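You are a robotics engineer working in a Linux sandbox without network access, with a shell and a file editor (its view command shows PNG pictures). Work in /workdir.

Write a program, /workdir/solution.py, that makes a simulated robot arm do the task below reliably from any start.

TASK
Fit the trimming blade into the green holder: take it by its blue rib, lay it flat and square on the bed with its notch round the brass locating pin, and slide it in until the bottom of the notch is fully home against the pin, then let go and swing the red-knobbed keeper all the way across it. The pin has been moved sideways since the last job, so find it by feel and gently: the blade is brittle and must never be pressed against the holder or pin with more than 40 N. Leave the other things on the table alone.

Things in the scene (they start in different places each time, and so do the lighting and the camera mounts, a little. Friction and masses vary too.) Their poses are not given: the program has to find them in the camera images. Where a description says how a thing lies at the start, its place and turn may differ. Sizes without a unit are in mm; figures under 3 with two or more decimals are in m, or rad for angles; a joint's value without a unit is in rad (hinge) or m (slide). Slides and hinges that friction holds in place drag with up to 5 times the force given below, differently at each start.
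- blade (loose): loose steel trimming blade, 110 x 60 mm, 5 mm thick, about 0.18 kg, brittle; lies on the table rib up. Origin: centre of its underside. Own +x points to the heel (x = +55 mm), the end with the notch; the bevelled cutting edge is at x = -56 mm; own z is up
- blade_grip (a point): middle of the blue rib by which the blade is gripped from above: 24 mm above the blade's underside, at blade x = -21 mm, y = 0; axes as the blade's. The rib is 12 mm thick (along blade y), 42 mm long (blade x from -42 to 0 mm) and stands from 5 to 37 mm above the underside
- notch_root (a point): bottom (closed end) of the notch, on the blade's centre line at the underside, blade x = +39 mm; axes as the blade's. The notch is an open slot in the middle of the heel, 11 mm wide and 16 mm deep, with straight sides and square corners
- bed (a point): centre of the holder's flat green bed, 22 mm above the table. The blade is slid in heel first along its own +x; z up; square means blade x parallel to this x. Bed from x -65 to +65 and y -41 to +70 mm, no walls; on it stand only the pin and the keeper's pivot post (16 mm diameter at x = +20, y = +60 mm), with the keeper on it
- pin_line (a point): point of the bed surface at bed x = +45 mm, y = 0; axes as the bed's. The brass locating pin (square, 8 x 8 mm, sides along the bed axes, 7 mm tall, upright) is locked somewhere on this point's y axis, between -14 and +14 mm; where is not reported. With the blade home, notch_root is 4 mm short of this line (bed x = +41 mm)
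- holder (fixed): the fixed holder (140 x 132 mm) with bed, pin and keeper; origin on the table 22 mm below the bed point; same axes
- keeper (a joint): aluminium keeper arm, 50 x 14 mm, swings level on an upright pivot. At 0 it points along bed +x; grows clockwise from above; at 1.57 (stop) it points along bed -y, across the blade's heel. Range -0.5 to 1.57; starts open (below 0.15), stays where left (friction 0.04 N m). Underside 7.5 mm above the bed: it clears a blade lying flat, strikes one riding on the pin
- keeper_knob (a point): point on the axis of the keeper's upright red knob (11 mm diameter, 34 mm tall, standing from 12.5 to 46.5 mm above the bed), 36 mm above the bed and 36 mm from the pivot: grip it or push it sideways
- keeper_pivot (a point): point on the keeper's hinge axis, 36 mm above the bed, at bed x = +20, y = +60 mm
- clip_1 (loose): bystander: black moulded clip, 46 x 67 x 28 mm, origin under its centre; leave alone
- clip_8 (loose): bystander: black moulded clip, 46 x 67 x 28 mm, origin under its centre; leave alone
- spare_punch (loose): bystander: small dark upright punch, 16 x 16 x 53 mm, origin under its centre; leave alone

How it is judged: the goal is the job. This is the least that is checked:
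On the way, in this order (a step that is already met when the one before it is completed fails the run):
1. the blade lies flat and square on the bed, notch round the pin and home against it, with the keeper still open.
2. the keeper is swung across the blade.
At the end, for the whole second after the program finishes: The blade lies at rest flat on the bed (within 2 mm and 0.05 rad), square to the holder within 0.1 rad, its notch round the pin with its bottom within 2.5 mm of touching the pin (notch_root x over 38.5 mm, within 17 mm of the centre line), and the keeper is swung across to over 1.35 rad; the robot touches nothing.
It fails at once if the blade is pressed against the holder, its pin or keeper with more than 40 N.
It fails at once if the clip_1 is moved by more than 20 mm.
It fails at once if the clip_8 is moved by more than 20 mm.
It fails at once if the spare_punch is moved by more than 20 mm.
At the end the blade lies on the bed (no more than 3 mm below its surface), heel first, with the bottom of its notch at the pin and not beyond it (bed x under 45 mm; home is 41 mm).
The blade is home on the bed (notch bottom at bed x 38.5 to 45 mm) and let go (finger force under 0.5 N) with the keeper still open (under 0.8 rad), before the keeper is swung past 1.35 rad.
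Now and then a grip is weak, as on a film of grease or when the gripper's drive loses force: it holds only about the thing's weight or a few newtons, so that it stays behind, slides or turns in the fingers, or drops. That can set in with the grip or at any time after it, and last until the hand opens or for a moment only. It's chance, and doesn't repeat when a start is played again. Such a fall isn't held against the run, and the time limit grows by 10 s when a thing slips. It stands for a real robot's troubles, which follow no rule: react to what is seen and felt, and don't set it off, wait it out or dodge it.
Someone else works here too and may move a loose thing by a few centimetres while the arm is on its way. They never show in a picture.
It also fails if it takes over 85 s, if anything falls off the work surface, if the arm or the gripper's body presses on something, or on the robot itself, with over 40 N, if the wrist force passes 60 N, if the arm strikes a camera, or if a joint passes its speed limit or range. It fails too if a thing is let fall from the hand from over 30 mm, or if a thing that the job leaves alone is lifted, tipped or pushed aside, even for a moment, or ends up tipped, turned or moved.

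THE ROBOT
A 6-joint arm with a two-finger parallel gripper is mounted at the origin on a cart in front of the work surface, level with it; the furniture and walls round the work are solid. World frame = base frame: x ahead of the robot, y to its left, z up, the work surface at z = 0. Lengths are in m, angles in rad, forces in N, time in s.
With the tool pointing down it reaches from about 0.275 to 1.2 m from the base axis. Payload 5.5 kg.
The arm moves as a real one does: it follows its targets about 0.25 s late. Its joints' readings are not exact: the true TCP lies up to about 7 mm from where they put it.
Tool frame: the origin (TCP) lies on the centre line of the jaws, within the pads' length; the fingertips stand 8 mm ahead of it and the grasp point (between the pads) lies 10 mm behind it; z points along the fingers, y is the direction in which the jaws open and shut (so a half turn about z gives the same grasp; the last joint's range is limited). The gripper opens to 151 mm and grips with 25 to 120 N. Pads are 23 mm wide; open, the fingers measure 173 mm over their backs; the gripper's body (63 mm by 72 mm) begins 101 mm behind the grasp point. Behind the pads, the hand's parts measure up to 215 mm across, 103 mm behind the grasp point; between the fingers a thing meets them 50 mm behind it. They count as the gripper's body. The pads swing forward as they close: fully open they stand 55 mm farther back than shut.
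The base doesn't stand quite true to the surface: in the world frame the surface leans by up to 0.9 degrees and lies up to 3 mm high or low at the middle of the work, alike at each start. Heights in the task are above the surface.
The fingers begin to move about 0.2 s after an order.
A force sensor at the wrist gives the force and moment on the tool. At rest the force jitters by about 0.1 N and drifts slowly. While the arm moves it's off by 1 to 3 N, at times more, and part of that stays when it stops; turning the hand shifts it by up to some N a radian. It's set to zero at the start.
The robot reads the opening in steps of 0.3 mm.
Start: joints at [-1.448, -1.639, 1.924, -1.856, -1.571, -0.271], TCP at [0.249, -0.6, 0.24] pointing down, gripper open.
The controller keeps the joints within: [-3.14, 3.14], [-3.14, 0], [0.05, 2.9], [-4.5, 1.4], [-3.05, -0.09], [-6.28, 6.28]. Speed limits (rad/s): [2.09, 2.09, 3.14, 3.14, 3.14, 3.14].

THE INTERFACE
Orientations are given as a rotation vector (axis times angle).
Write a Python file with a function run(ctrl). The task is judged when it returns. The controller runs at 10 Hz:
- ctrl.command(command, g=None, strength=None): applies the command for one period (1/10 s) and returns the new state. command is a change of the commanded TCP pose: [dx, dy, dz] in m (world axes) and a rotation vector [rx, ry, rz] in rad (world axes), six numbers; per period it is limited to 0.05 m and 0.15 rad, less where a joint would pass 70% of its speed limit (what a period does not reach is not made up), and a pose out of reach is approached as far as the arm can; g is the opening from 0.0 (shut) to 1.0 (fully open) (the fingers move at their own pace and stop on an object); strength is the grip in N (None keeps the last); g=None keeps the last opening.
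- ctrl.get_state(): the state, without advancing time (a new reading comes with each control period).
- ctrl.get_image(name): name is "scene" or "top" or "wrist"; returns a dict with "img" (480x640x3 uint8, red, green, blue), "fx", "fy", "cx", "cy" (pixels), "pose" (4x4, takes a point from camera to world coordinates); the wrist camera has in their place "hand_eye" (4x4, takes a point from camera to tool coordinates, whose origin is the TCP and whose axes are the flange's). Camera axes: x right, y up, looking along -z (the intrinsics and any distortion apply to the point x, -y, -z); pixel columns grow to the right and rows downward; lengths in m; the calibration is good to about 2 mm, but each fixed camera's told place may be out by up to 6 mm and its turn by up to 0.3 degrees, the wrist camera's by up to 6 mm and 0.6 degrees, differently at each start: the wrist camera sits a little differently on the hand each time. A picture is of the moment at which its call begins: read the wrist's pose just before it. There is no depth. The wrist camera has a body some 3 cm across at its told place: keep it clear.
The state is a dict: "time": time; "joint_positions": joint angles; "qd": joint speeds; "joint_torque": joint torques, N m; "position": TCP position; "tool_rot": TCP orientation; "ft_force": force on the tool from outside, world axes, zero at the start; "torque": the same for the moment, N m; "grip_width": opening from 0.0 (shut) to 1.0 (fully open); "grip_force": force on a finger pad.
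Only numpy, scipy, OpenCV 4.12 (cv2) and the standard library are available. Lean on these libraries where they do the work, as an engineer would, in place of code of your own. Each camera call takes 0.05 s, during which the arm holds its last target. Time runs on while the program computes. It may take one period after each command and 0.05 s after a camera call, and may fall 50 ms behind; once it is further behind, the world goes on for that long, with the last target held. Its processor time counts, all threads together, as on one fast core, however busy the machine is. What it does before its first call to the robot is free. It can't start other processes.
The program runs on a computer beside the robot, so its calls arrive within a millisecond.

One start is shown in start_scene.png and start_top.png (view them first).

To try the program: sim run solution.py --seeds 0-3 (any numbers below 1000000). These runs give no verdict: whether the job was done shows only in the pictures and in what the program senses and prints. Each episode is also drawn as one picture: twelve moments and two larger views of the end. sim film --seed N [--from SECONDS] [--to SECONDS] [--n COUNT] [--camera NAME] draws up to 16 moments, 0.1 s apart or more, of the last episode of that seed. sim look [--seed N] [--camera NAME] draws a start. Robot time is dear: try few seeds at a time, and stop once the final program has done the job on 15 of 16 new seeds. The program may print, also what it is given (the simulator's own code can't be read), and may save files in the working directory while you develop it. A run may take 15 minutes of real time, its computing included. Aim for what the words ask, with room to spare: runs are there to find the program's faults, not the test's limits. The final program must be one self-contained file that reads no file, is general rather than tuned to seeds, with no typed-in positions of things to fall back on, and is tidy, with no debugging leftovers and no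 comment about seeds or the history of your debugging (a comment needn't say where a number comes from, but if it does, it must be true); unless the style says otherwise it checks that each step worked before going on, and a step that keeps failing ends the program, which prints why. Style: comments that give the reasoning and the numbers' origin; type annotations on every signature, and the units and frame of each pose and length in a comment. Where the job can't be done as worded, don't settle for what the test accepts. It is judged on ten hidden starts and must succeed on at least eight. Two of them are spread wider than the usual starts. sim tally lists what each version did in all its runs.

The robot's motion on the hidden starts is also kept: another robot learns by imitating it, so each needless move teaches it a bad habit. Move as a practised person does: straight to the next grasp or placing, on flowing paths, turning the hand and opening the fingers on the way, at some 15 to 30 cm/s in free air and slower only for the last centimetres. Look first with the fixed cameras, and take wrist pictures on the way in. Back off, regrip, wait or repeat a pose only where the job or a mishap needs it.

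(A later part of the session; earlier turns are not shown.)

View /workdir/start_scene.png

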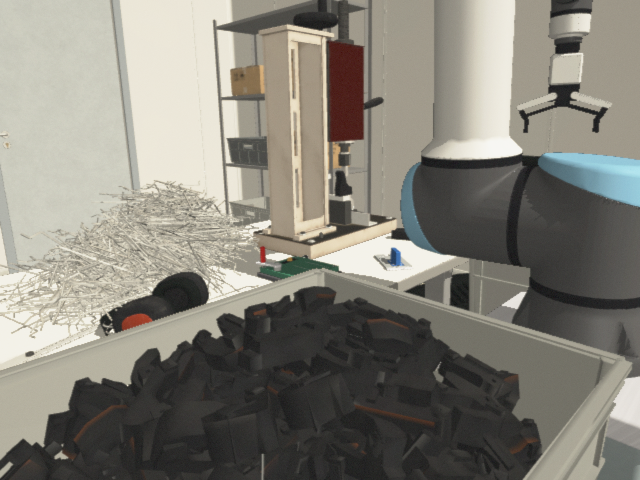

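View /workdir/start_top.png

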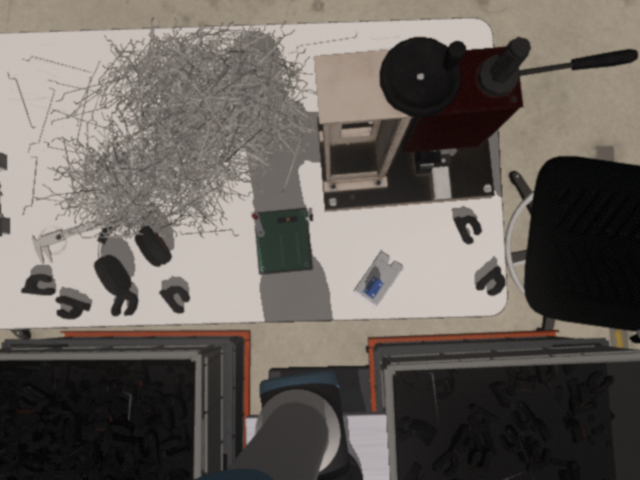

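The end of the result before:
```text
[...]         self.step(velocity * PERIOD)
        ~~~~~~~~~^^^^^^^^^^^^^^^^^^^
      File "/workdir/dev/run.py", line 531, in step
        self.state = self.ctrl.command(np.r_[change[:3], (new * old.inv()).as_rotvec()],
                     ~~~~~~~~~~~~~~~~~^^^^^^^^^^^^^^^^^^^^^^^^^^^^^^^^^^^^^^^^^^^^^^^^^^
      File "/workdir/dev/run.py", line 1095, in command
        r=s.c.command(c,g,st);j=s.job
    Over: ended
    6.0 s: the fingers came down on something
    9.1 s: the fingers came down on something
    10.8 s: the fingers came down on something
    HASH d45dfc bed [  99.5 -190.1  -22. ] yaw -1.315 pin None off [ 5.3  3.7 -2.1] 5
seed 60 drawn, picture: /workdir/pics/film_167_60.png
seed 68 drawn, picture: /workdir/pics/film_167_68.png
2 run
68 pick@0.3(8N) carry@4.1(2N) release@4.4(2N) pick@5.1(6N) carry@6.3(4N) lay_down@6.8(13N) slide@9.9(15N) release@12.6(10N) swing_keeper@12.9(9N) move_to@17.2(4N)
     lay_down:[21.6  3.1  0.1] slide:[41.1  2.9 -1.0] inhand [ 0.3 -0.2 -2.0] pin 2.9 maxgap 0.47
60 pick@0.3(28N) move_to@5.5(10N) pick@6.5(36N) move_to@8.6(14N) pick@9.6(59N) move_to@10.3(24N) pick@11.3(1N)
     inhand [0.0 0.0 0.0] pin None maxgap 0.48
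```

```bash
cd /workdir && python3 dev/show.py 60 2 12 | cut -c1-420; python3 dev/show.py 68 3.5 5.5 | cut -c1-300; python3 dev/show.py 60 2 12 >/dev/null
```

View /workdir/m.png

```text
2.09 pick               [ 492.7 -269.0  159.9] -62 lead [ 35.2  51.1 -18.6] F [1.6 1.6 0.5] w34.1 0N n [ -55.1 -303.1  115.1] p-0.0 None -0.26
2.19 pick               [ 508.0 -248.1  152.1] -62 lead [ 35.3  51.2 -18.7] F [-1.0  1.0  1.5] w34.1 0N n [ -34.1 -287.5  107.1] p-0.0 None -0.26
  IMG1  | pads [ 5.5  3.7 -1.7] q0.70 | blade [ 130.0 -124.1   -0.0] [-56.4  -0.0  -0.0] q0.30 | blade [114.2 -79.4  -0.0] [100.0   0.0   0.0] q0.27 | blade [ 118.7 -102.6   -0.0] [-76.8   0.0  -0.0] q0.23 | blade [145.7 -97.1  -0.0] [19.3  0.0  0.0] q0.46 | blade [  96.0 -120.2   -0.0] [-148.0   -0.0   -0.0] q0.27
2.47 pick               [ 537.6 -205.7  136.6] -61 lead [ 21.0  29.9 -11.0] F [-0.1  0.3 -0.1] w34.1 0N n [   7.1 -255.6   91.1] p-0.0 None -0.26
2.57 pick               [ 546.0 -194.3  132.4] -61 lead [ 27.9  39.5 -14.6] F [-0.9 -0.1  1.7] w34.1 0N n [  18.5 -247.1   86.8] p-0.0 None -0.26
2.67 pick               [ 557.3 -179.2  126.7] -61 lead [ 30.3  43.1 -16.7] F [0.2 0.3 0.3] w34.1 0N n [  34.0 -235.9   81.0] p-0.0 None -0.26
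  IMG2  | pads [ 5.4  3.7 -1.5] q0.70 | blade [ 128.7 -123.3   -0.0] [-59.9  -0.0  -0.0] q0.21 | blade [133.5 -95.9   0.0] [11.0 -0.0  0.0] q0.19 | blade [ 96.4 -84.6  -0.0] [128.7   0.0  -0.0] q0.28 | blade [ 123.4 -118.0   -0.0] [-60.1   0.0  -0.0] q0.29 | blade [  87.3 -111.3   -0.0] [-145.3   -0.0   -0.0] q0.10
2.93 pick               [ 582.0 -144.4  113.2] -60 lead [ 15.1  21.5 -10.4] F [-1.1  0.3 -0.3] w34.1 0N n [  68.2 -209.8   67.0] p-0.0 None -0.26
3.03 pick               [ 588.1 -136.0  109.1] -60 lead [ 14.5  20.6 -14.2] F [-0.1  0.7  0.5] w34.1 0N n [  76.6 -203.5   62.9] p-0.0 None -0.26
3.13 pick               [ 594.2 -127.6  103.8] -60 lead [ 9.3 13.5 -9.4] F [ 1.7  0.5 -0.6] w34.1 0N n [  84.9 -197.3   57.5] p-0.0 None -0.26
  IMG3  | pads [ 4.6  3.7 -2.1] q0.79 | blade [ 129.6 -126.3   -0.0] [-59.6  -0.0  -0.0] q0.47 | blade [144.3 -89.9   0.0] [29.8 -0.0  0.0] q0.38 | blade [ 129.1 -127.3    0.1] [-61.7  -0.0   0.0] q0.51 | blade [111.4 -89.1  -0.0] [113.6  -0.0   0.0] q0.27 | blade [  98.8 -116.9   -0.0] [-147.9    0.0   -0.0] q0.42
3.40 pick               [ 601.9 -116.3   95.6] -60 lead [  0.0   2.0 -12.2] F [0.8 0.7 0.5] w34.1 0N n [  95.7 -188.8   49.2] p-0.0 None -0.26
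3.50 pick               [ 602.5 -115.3   91.5] -60 lead [ -0.5   1.0 -17.9] F [ 0.1 -0.1  0.2] w34.1 0N n [  96.0 -188.1   45.0] p-0.0 None -0.26
3.60 pick               [ 602.4 -114.8   84.6] -61 lead [ -0.4   0.5 -17.9] F [ 0.1  0.2 -0.0] w34.1 0N n [  95.5 -187.8   38.2] p-0.0 None -0.26
  IMG4  | pads [ 5.3  3.6 -4.0] q0.68 | blade [ 128.1 -127.4    0.1] [-60.1  -0.0   0.0] q0.42
3.75 pick               [ 602.1 -114.4   74.2] -61 lead [ -0.1   0.1 -12.4] F [ 0.8  0.1 -0.2] w34.1 0N n [  94.8 -187.4   27.7] p-0.0 None -0.26
3.85 pick               [ 602.0 -114.3   68.9] -62 lead [ -0.1   0.1 -10.4] F [0.8 0.4 0.2] w34.1 0N n [  94.7 -187.4   22.4] p-0.0 None -0.26
3.95 pick               [ 602.0 -114.3   64.3] -62 lead [-0.0  0.0 -8.3] F [1.0 0.0 0.0] w34.1 0N n [  94.6 -187.4   17.9] p-0.0 None -0.26
  IMG5  | pads [ 4.0  3.7 -3.6] q0.69 | blade [ 128.5 -126.8    0.0] [-59.1  -0.0  -0.0] q0.40 | blade [ 122.3 -107.1    0.1] [16.1 -0.0  0.0] q0.23 | blade [ 120.5 -130.4    0.1] [-68.1  -0.0  -0.0] q0.26 | blade [  87.0 -120.2    0.1] [-155.3    0.0   -0.0] q0.25 | blade [ 95.8 -76.5  -0.0] [124.7   0.0   0.0] q0.27
4.22 pick               [ 601.9 -114.2   57.5] -62 lead [ 0.0 -0.0 -3.1] F [0.2 0.7 0.1] w34.1 0N n [  94.4 -187.4   11.0] p-0.0 None -0.26
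4.32 pick               [ 602.0 -114.3   56.2] -62 lead [-0.0  0.0 -3.3] F [ 0.3  0.2 -0.2] w34.1 0N n [  94.5 -187.5    9.8] p-0.0 None -0.26
4.42 pick               [ 602.0 -114.2   54.8] -62 lead [-0.0 -0.0 -3.4] F [ 0.7  0.1 -0.0] w34.1 0N n [  94.5 -187.4    8.4] p-0.0 None -0.26
  IMG6  | blade [ 128.9 -126.6   -0.0] [-58.3  -0.0  -0.0] q0.41 | blade [ 126.0 -102.9    0.1] [ 6.8 -0.0  0.0] q0.30 | blade [ 124.6 -131.1    0.1] [-67.1  -0.0   0.0] q0.24 | blade [ 102.4 -132.1    0.1] [-128.2   -0.0    0.0] q0.19 | blade [  90.7 -121.7    0.0] [-149.6    0.0   -0.0] q0.34
4.69 pick               [ 602.0 -114.3   52.0] -62 lead [ 0.0 -0.0 -2.1] F [ 0.4  0.4 -0.4] w34.1 0N n [  94.4 -187.5    5.5] p-0.0 None -0.26
4.79 pick               [ 602.0 -114.3   51.2] -62 lead [-0.0 -0.0 -2.8] F [ 0.2  0.4 -0.1] w34.1 0N n [  94.4 -187.5    4.7] p-0.0 None -0.26
4.89 pick               [ 602.0 -114.3   50.1] -62 lead [-0.0 -0.0 -3.2] F [ 0.3  0.3 -0.0] w34.1 0N n [  94.4 -187.5    3.6] p-0.0 None -0.26
  IMG7  | blade [ 128.3 -127.0    0.0] [-59.6  -0.0   0.0] q0.35 | blade [ 128.0 -105.3    0.1] [10.5 -0.0 -0.0] q0.31 | blade [ 123.4 -130.4    0.0] [-58.0   0.0   0.0] q0.32 | blade [  98.3 -127.0    0.1] [-122.7    0.0   -0.0] q0.13 | blade [ 96.6 -77.0   0.0] [124.9   0.0  -0.0] q0.26
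5.15 pick               [ 602.0 -114.3   47.5] -62 lead [ 0.0 -0.0 -2.1] F [ 0.5  0.6 -0.3] w34.1 0N n [  94.4 -187.5    1.1] p-0.0 None -0.26
5.25 pick               [ 602.0 -114.3   46.7] -62 lead [-0.0 -0.0 -2.8] F [ 0.1  0.4 -0.1] w34.1 0N n [  94.4 -187.5    0.2] p-0.0 None -0.26
5.35 pick               [ 602.5 -114.5   46.1] -62 lead [-0.5  0.2 -3.7] F [-3.4  2.8 17.3] w34.1 8N n [  94.8 -187.8   -0.3] p-0.0 None -0.26
5.45 pick               [ 603.2 -114.9   45.8] -62 lead [-0.7  0.4  0.3] F [-5.2  4.0 27.4] w34.1 14N n [  95.4 -188.5   -0.5] p-0.0 None -0.26
5.55 k/withdraw/move_to [ 603.2 -114.9   46.3] -62 lead [-0.7  0.5 10.3] F [-1.6  0.0  9.8] w34.1 5N n [  95.4 -188.5   -0.1] p-0.0 None -0.26
5.65 k/withdraw/move_to [ 602.2 -114.4   49.2] -62 lead [ 0.2 -0.1 22.8] F [-0.3  0.6 -2.0] w34.1 0N n [  94.6 -187.7    2.7] p-0.0 None -0.26
5.75 k/withdraw/move_to [ 602.3 -114.4   57.2] -62 lead [ 0.1 -0.1 23.1] F [-0.4  0.3 -0.3] w34.1 0N n [  94.7 -187.6   10.8] p-0.0 None -0.26
5.85 k/withdraw/move_to [ 602.6 -114.5   66.6] -62 lead [-0.2  0.0 14.5] F [ 0.3 -0.4 -0.2] w34.1 0N n [  95.1 -187.8   20.2] p-0.0 None -0.26
5.95 k/withdraw/move_to [ 602.7 -114.6   73.5] -62 lead [-0.3  0.1  7.6] F [-0.1 -0.3 -0.0] w34.1 0N n [  95.2 -187.9   27.2] p-0.0 None -0.26
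6.05 k/withdraw/move_to [ 602.7 -114.6   77.4] -62 lead [-0.2  0.1  3.7] F [ 0.7  0.5 -0.2] w34.1 0N n [  95.2 -187.8   31.1] p-0.0 None -0.26
  IMG8  | blade [ 127.7 -125.4   22.0] [-63.6  -0.0  -0.0] q0.35 | blade [ 129.7 -127.0   -0.1] [-58.3  -0.0  -0.0] q0.43 | blade [ 125.7 -114.5   22.0] [20.0  0.0 -0.0] q0.22 | blade [ 135.8 -134.9   21.9] [-57.1  -0.0   0.0] q0.39 | blade [ 105.8 -144.9   22.0] [-127.5    0.0   -0.0] q0.16 | blade [104.5 -88.2  22.0] [125.6  -0.0   0.0] q0.39 | blade [ 130.1 -126.7   -0.0] [-57.2  -0.0  -0.0] q0.45 | blade [ 122.6 
6.53 pick               [ 602.4 -114.4   81.2] -62 lead [-0.3  0.1  4.3] F [-0.5  0.3 -1.0] w34.1 0N n [  95.1 -187.5   34.8] p-0.0 None -0.26
6.63 pick               [ 602.3 -114.4   82.2] -61 lead [-0.4  0.1 -2.9] F [ 0.2 -1.0  0.2] w34.1 0N n [  96.0 -187.3   35.9] p-0.0 None -0.26
  IMG9  | blade [ 130.4 -127.3    0.1] [-57.2   0.0  -0.0] q0.48 | blade [ 123.5 -106.6   -0.0] [15.7 -0.0  0.0] q0.22 | blade [  90.8 -123.2   -0.1] [-148.2    0.0   -0.0] q0.30 | blade [ 129.6 -128.9    0.1] [-62.7   0.0  -0.0] q0.40 | blade [111.5 -89.4  -0.0] [113.6  -0.0   0.0] q0.28
6.88 pick               [ 602.1 -114.3   80.1] -58 lead [ 0.1 -0.5 -9.4] F [-0.4  0.1  1.2] w34.1 0N n [  98.1 -186.6   33.7] p-0.0 None -0.26
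6.98 pick               [ 602.2 -114.5   77.0] -58 lead [ -0.0  -0.3 -12.4] F [-0.0  0.0  0.0] w34.1 0N n [  98.5 -186.7   30.6] p-0.0 None -0.26
7.08 pick               [ 602.3 -114.7   72.2] -57 lead [ -0.0  -0.2 -11.8] F [0.5 0.2 0.4] w34.1 0N n [  98.7 -186.9   25.7] p-0.0 None -0.26
  IMG10  | blade [ 130.2 -127.0   -0.0] [-56.5  -0.0  -0.0] q0.43
7.23 pick               [ 602.2 -114.7   65.3] -57 lead [ 0.0 -0.1 -7.8] F [-0.5 -0.2  0.1] w34.1 0N n [  98.7 -186.9   18.8] p-0.0 None -0.26
7.33 pick               [ 602.2 -114.8   61.9] -57 lead [ 0.0 -0.1 -6.5] F [-1.5 -0.3  0.3] w34.1 0N n [  98.7 -187.0   15.4] p-0.0 None -0.26
7.43 pick               [ 602.2 -114.8   59.0] -57 lead [ 0.0 -0.0 -5.2] F [-0.8 -0.9  0.4] w34.1 0N n [  98.7 -187.0   12.6] p-0.0 None -0.26
  IMG11  | blade [ 130.3 -127.3    0.1] [-57.2   0.0  -0.0] q0.41
7.58 pick               [ 602.2 -114.8   55.9] -57 lead [ 0.0 -0.0 -3.5] F [-1.0 -0.0 -0.2] w34.1 0N n [  98.6 -187.0    9.4] p-0.0 None -0.26
7.68 pick               [ 602.2 -114.8   54.4] -57 lead [-0.0 -0.0 -3.5] F [-0.9  0.1 -0.0] w34.1 0N n [  98.7 -187.1    7.9] p-0.0 None -0.26
7.78 pick               [ 602.2 -114.8   52.9] -57 lead [ 0.0 -0.0 -3.5] F [-1.2  0.4  0.7] w34.1 0N n [  98.7 -187.1    6.4] p-0.0 None -0.26
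  IMG12  | blade [ 130.3 -126.6    0.1] [-55.9  -0.0  -0.0] q0.41
7.93 pick               [ 602.2 -114.8   50.8] -57 lead [-0.0 -0.0 -3.0] F [-0.7 -0.3  0.1] w34.1 0N n [  98.7 -187.1    4.4] p-0.0 None -0.26
8.03 pick               [ 602.2 -114.8   49.6] -57 lead [ 0.0 -0.0 -3.2] F [-0.4 -0.2  0.0] w34.1 0N n [  98.7 -187.1    3.2] p-0.0 None -0.26
8.13 pick               [ 602.3 -114.8   48.3] -57 lead [-0.0 -0.0 -3.4] F [ 0.1  0.0 -0.0] w34.1 0N n [  98.7 -187.1    1.8] p-0.0 None -0.26
  IMG13  | blade [ 130.4 -126.3    0.0] [-55.7  -0.0   0.0] q0.41
8.28 pick               [ 602.3 -114.8   46.4] -57 lead [-0.1 -0.0 -3.0] F [-1.9  2.4  9.7] w34.1 5N n [  98.7 -187.2   -0.0] p-0.0 None -0.26
8.38 pick               [ 603.1 -115.2   46.0] -57 lead [-0.8  0.4 -4.2] F [-4.9  3.5 24.8] w34.1 12N n [  99.4 -187.8   -0.4] p-0.0 None -0.26
8.48 pick               [ 603.9 -115.6   45.8] -57 lead [-0.8  0.4  0.3] F [-7.4  4.1 34.7] w34.1 17N n [ 100.0 -188.4   -0.5] p-0.0 None -0.26
8.58 k/withdraw/move_to [ 603.9 -115.7   46.3] -57 lead [-0.8  0.5 10.2] F [-2.9 -1.1 13.3] w34.1 7N n [ 100.0 -188.5   -0.0] p-0.0 None -0.26
8.68 k/withdraw/move_to [ 602.8 -115.1   49.0] -57 lead [ 0.3 -0.1 22.9] F [-1.3 -0.3 -0.4] w34.1 0N n [  99.1 -187.5    2.5] p-0.0 None -0.26
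8.78 k/withdraw/move_to [ 602.9 -115.1   57.0] -57 lead [ 0.2 -0.1 23.2] F [-1.1  0.2 -0.3] w34.1 0N n [  99.2 -187.5   10.6] p-0.0 None -0.26
8.88 k/withdraw/move_to [ 603.2 -115.3   66.5] -57 lead [-0.1  0.1 14.5] F [-0.6 -0.1 -0.0] w34.1 0N n [  99.6 -187.7   20.1] p-0.0 None -0.26
8.98 k/withdraw/move_to [ 603.3 -115.3   73.4] -57 lead [-0.2  0.1  7.6] F [-0.1 -0.5  0.6] w34.1 0N n [  99.7 -187.8   27.1] p-0.0 None -0.26
9.08 k/withdraw/move_to [ 603.3 -115.3   77.3] -57 lead [-0.2  0.1  3.7] F [-0.8 -0.6  0.9] w34.1 0N n [  99.7 -187.7   31.0] p-0.0 None -0.26
  IMG14  | blade [ 130.4 -123.9   22.0] [-56.2  -0.0  -0.0] q0.33 | blade [ 131.4 -127.5   -0.0] [-56.9  -0.0  -0.0] q0.49 | blade [ 150.3 -103.0   22.0] [26.9  0.0 -0.0] q0.45 | blade [ 137.4 -135.8   21.9] [-57.6  -0.0  -0.0] q0.38 | blade [  97.5 -138.2   22.0] [-140.1   -0.0    0.0] q0.14 | blade [142.1 -98.5  22.0] [80.2  0.0 -0.0] q0.25 | blade [ 123.1 -108.2   -0.0] [16.9  0.0 -0.0] q0.22 | blade [ 131.6 -127.
9.57 pick               [ 603.2 -115.2   80.6] -57 lead [  0.0   0.1 -10.1] F [ 0.2  0.6 -0.6] w34.1 0N n [  99.7 -187.6   34.3] p-0.0 None -0.26
9.67 pick               [ 603.4 -115.3   77.1] -57 lead [ -0.2   0.2 -26.6] F [ 0.3 -0.0  1.0] w34.1 0N n [  99.9 -187.7   30.8] p-0.0 None -0.26
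  IMG15  | blade [ 132.4 -126.9   -0.0] [-54.3  -0.0  -0.0] q0.40 | blade [ 131.6 -128.6   -0.0] [-57.8   0.0  -0.0] q0.46 | blade [ 123.3 -108.1   -0.0] [18.7 -0.0  0.0] q0.22 | blade [  92.2 -124.5   -0.0] [-148.8    0.0   -0.0] q0.30 | blade [111.1 -89.5  -0.0] [116.6   0.0  -0.0] q0.23
9.93 pick               [ 603.2 -115.1   56.4] -57 lead [  0.4  -0.9 -15.4] F [ 0.2  0.4 -1.0] w34.1 0N n [  99.7 -187.6   10.0] p-0.0 None -0.26
10.03 pick               [ 603.4 -115.5   50.5] -57 lead [  0.2  -0.6 -11.0] F [ 0.5  0.7 -1.1] w34.1 0N n [  99.5 -188.0    4.1] p-0.0 None -0.26
10.12 pick               [ 603.7 -115.7   45.7] -57 lead [-0.2 -0.3 -7.7] F [-6.0  6.3 36.7] w34.1 19N n [  99.6 -188.5   -0.7] p-0.0 None -0.26
10.22 pick               [ 606.2 -117.2   45.3] -58 lead [-2.5  1.4  0.5] F [-9.3  6.9 57.5] w34.1 29N n [ 101.5 -190.7   -0.9] p-0.0 None -0.26
10.32 k/withdraw/move_to [ 606.3 -117.3   45.9] -58 lead [-2.5  1.5 10.3] F [-1.7 -2.0 23.8] w34.1 12N n [ 101.4 -190.9   -0.3] p-0.0 None -0.26
10.43 k/withdraw/move_to [ 604.0 -116.0   48.2] -58 lead [-0.3  0.3 23.4] F [ 0.1  0.5 -1.7] w34.1 0N n [  99.5 -188.9    1.8] p-0.0 None -0.26
10.53 k/withdraw/move_to [ 603.7 -115.7   56.4] -58 lead [ 0.0  0.0 23.6] F [ 0.8 -0.3 -0.3] w34.1 0N n [  99.3 -188.5    9.9] p-0.0 None -0.26
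10.62 k/withdraw/move_to [ 604.0 -115.9   66.0] -58 lead [-0.2  0.1 14.7] F [ 0.5 -0.0 -1.4] w34.1 0N n [  99.6 -188.6   19.7] p-0.0 None -0.26
10.72 k/withdraw/move_to [ 604.0 -115.9   73.1] -58 lead [-0.3  0.1  7.7] F [ 0.3  1.0 -0.6] w34.1 0N n [  99.8 -188.6   26.8] p-0.0 None -0.26
10.82 k/withdraw/move_to [ 604.0 -115.8   77.0] -58 lead [-0.2  0.1  3.8] F [ 0.1  0.6 -0.2] w34.1 0N n [  99.8 -188.5   30.8] p-0.0 None -0.26
  IMG16  | blade [ 133.1 -127.2   22.0] [-57.3  -0.0  -0.0] q0.29 | blade [ 132.9 -129.3   -0.0] [-58.4  -0.0  -0.0] q0.47 | blade [ 126.6 -118.8   22.0] [21.2  0.0 -0.0] q0.24 | blade [ 105.5 -144.4   21.9] [-124.0    0.0   -0.0] q0.20 | blade [144.1 -98.2  22.0] [80.5  0.0 -0.0] q0.30 | blade [ 139.2 -137.2   22.0] [-58.0  -0.0  -0.0] q0.40 | blade [ 121.8 -110.3    0.0] [20.1 -0.0 -0.0] q0.19 | blade [ 132.6 -129.
11.29 pick               [ 603.9 -115.8   80.3] -58 lead [  1.1  -0.9 -10.1] F [ 0.0  0.0 -0.3] w34.1 0N n [  99.8 -188.5   34.2] p-0.0 None -0.26
11.39 pick               [ 604.4 -116.2   76.9] -58 lead [  0.6  -0.5 -26.6] F [ 0.5 -0.9  0.4] w34.1 0N n [ 100.0 -189.1   30.6] p-0.0 None -0.26
  IMG17  | blade [ 133.7 -129.4   -0.1] [-57.1  -0.0   0.0] q0.40 | blade [ 123.8 -110.5   -0.0] [19.7 -0.0 -0.0] q0.24 | blade [ 133.3 -130.0   -0.0] [-58.4   0.0   0.0] q0.40 | blade [  95.8 -126.2    0.0] [-146.4    0.0   -0.0] q0.28 | blade [112.6 -88.6  -0.1] [115.6   0.0  -0.0] q0.27
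11.64 pick               [ 604.9 -116.6   56.4] -58 lead [  0.1  -0.1 -22.0] F [-0.4 -0.9 -0.3] w34.1 0N n [  99.8 -189.8   10.0] p-0.0 None -0.26
11.74 pick               [ 605.2 -116.7   48.3] -58 lead [ -0.2   0.1 -22.7] F [-0.4 -0.0 -0.2] w34.1 0N n [  99.9 -190.1    1.9] p-0.0 None -0.26
3.57 pick               [ 605.7 -205.7   28.9] -8 lead [ 0.1  0.1 -5.2] F [-0.4  0.5  0.3] w34.1 0N n [ 101.0 -307.1  -16.8] p-0.0 None -0.36
3.67 pick               [ 605.7 -205.6   26.2] -8 lead [ 0.0  0.0 -2.5] F [ 0.3  0.3 -0.3] w34.1 0N n [ 101.0 -307.1  -19.5] p-0.0 None -0.36
3.77 pick               [ 605.7 -205.6   24.9] -8 lead [ 0.1 -0.0 -1.2] F [ 0.0  0.1 -0.1] w34.1 0N n [ 101.0 -307.1  -20.9] p-0.0 None -0.36
3.87 pick               [ 605.8 -205.6   24.3] -8 lead [-0.0 -0.0 -0.6] F [ 0.5  0.4 -0.2] w19.6 0N n [ 101.1 -307.1  -21.5] p-0.0 None -0.36
3.97 pick               [ 606.1 -205.9   24.4] -8 lead [-0.4  0.3 -0.7] F [-1.5  1.2  7.8] w9.8 41N n [ 101.4 -307.4  -21.3] p-0.0 None -0.36
  IMG5  | blade [ 142.2 -207.8    0.6] [-6.8 -0.0 -0.0] q0.16
4.12 carry              [ 606.1 -205.9   24.5] -8 lead [ 0.1 -0.1  9.7] F [ 0.6 -0.2 -1.4] w9.8 40N n [ 101.4 -307.4  -21.2] p-0.0 None -0.36
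4.22 carry              [ 605.6 -205.6   27.5] -8 lead [ 0.5 -0.3 26.7] F [ 0.2 -0.1 -2.1] w11.7 5N n [ 100.9 -307.0  -18.2] p-0.0 None -0.36
  IMG6  | blade [ 140.7 -208.1   -0.4] [-7.9  0.3  0.0] q0.14 | blade [ 131.8 -204.6  -10.9] [-5.2 10.6  0.6] q0.27 | blade [ 111.4 -202.3  -25.8] [-3.9 29.9  2.0] q0.24
4.37 release            [ 606.1 -205.9   41.3] -8 lead [-0.0 -0.0 22.4] F [ 0.5  0.5 -1.5] w11.7 3N n [ 101.5 -307.3   -4.4] p-0.0 None -0.36
4.47 release            [ 606.3 -206.0   50.4] -8 lead [-0.2  0.1 13.3] F [0.5 0.2 0.4] w3.9 0N n [ 101.7 -307.3    4.7] p-0.0 None -0.36
4.57 release            [ 606.4 -206.1   56.9] -8 lead [-0.3  0.2  6.8] F [ 1.1 -0.1  0.8] w18.2 0N n [ 101.8 -307.3   11.2] p-0.0 None -0.36
4.67 release            [ 606.4 -206.0   60.4] -8 lead [-0.2  0.1  3.3] F [-0.2 -0.1  0.8] w33.2 0N n [ 101.8 -307.3   14.7] p-0.0 None -0.36
  IMG7  | blade [ 140.2 -208.0   22.1] [-10.9   0.0   0.0] q0.19 | blade [ 140.8 -208.4   -0.1] [-9.0  0.0  0.0] q0.54 | blade [  88.9 -219.2   22.0] [-158.4   -0.0    0.0] q0.26 | blade [ 121.3 -220.0   22.0] [-73.4   0.0  -0.0] q0.23 | blade [ 103.5 -179.1   22.0] [111.8  -0.0   0.0] q0.07 | blade
5.13 pick               [ 606.2 -206.0   63.3] -8 lead [ -0.3  -0.3 -10.1] F [-0.2 -0.1 -0.5] w34.1 0N n [ 101.7 -307.2   17.6] p-0.0 None -0.36
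5.23 pick               [ 606.3 -206.2   59.9] -8 lead [ -0.4  -0.0 -23.8] F [ 0.5 -0.4 -0.6] w34.1 0N n [ 101.7 -307.8   14.2] p-0.0 None -0.36
  IMG8  | pads [ 1.7 -0.0 -2.9] q0.72 | blade [ 140.7 -208.1   -0.1] [-8.4  0.0 -0.0] q0.47 | blade [  80.5 -215.5   -0.1] [-159.3    0.0    0.0] q0.34 | blade [ 108.7 -219.5   -0.1] [-77.4  -0.0   0.0] q0.21 | blade [  96.7 -178.7   -0.1] [110.3  -0.0  -0.0] q0.16 | blade [ 130.5 -181.1   -0.1] [51
5.50 pick               [ 605.9 -206.2   41.1] -9 lead [ -0.1   0.1 -11.6] F [ 0.0  0.5 -0.9] w34.1 0N n [ 101.1 -308.4   -4.7] p-0.0 None -0.36
```

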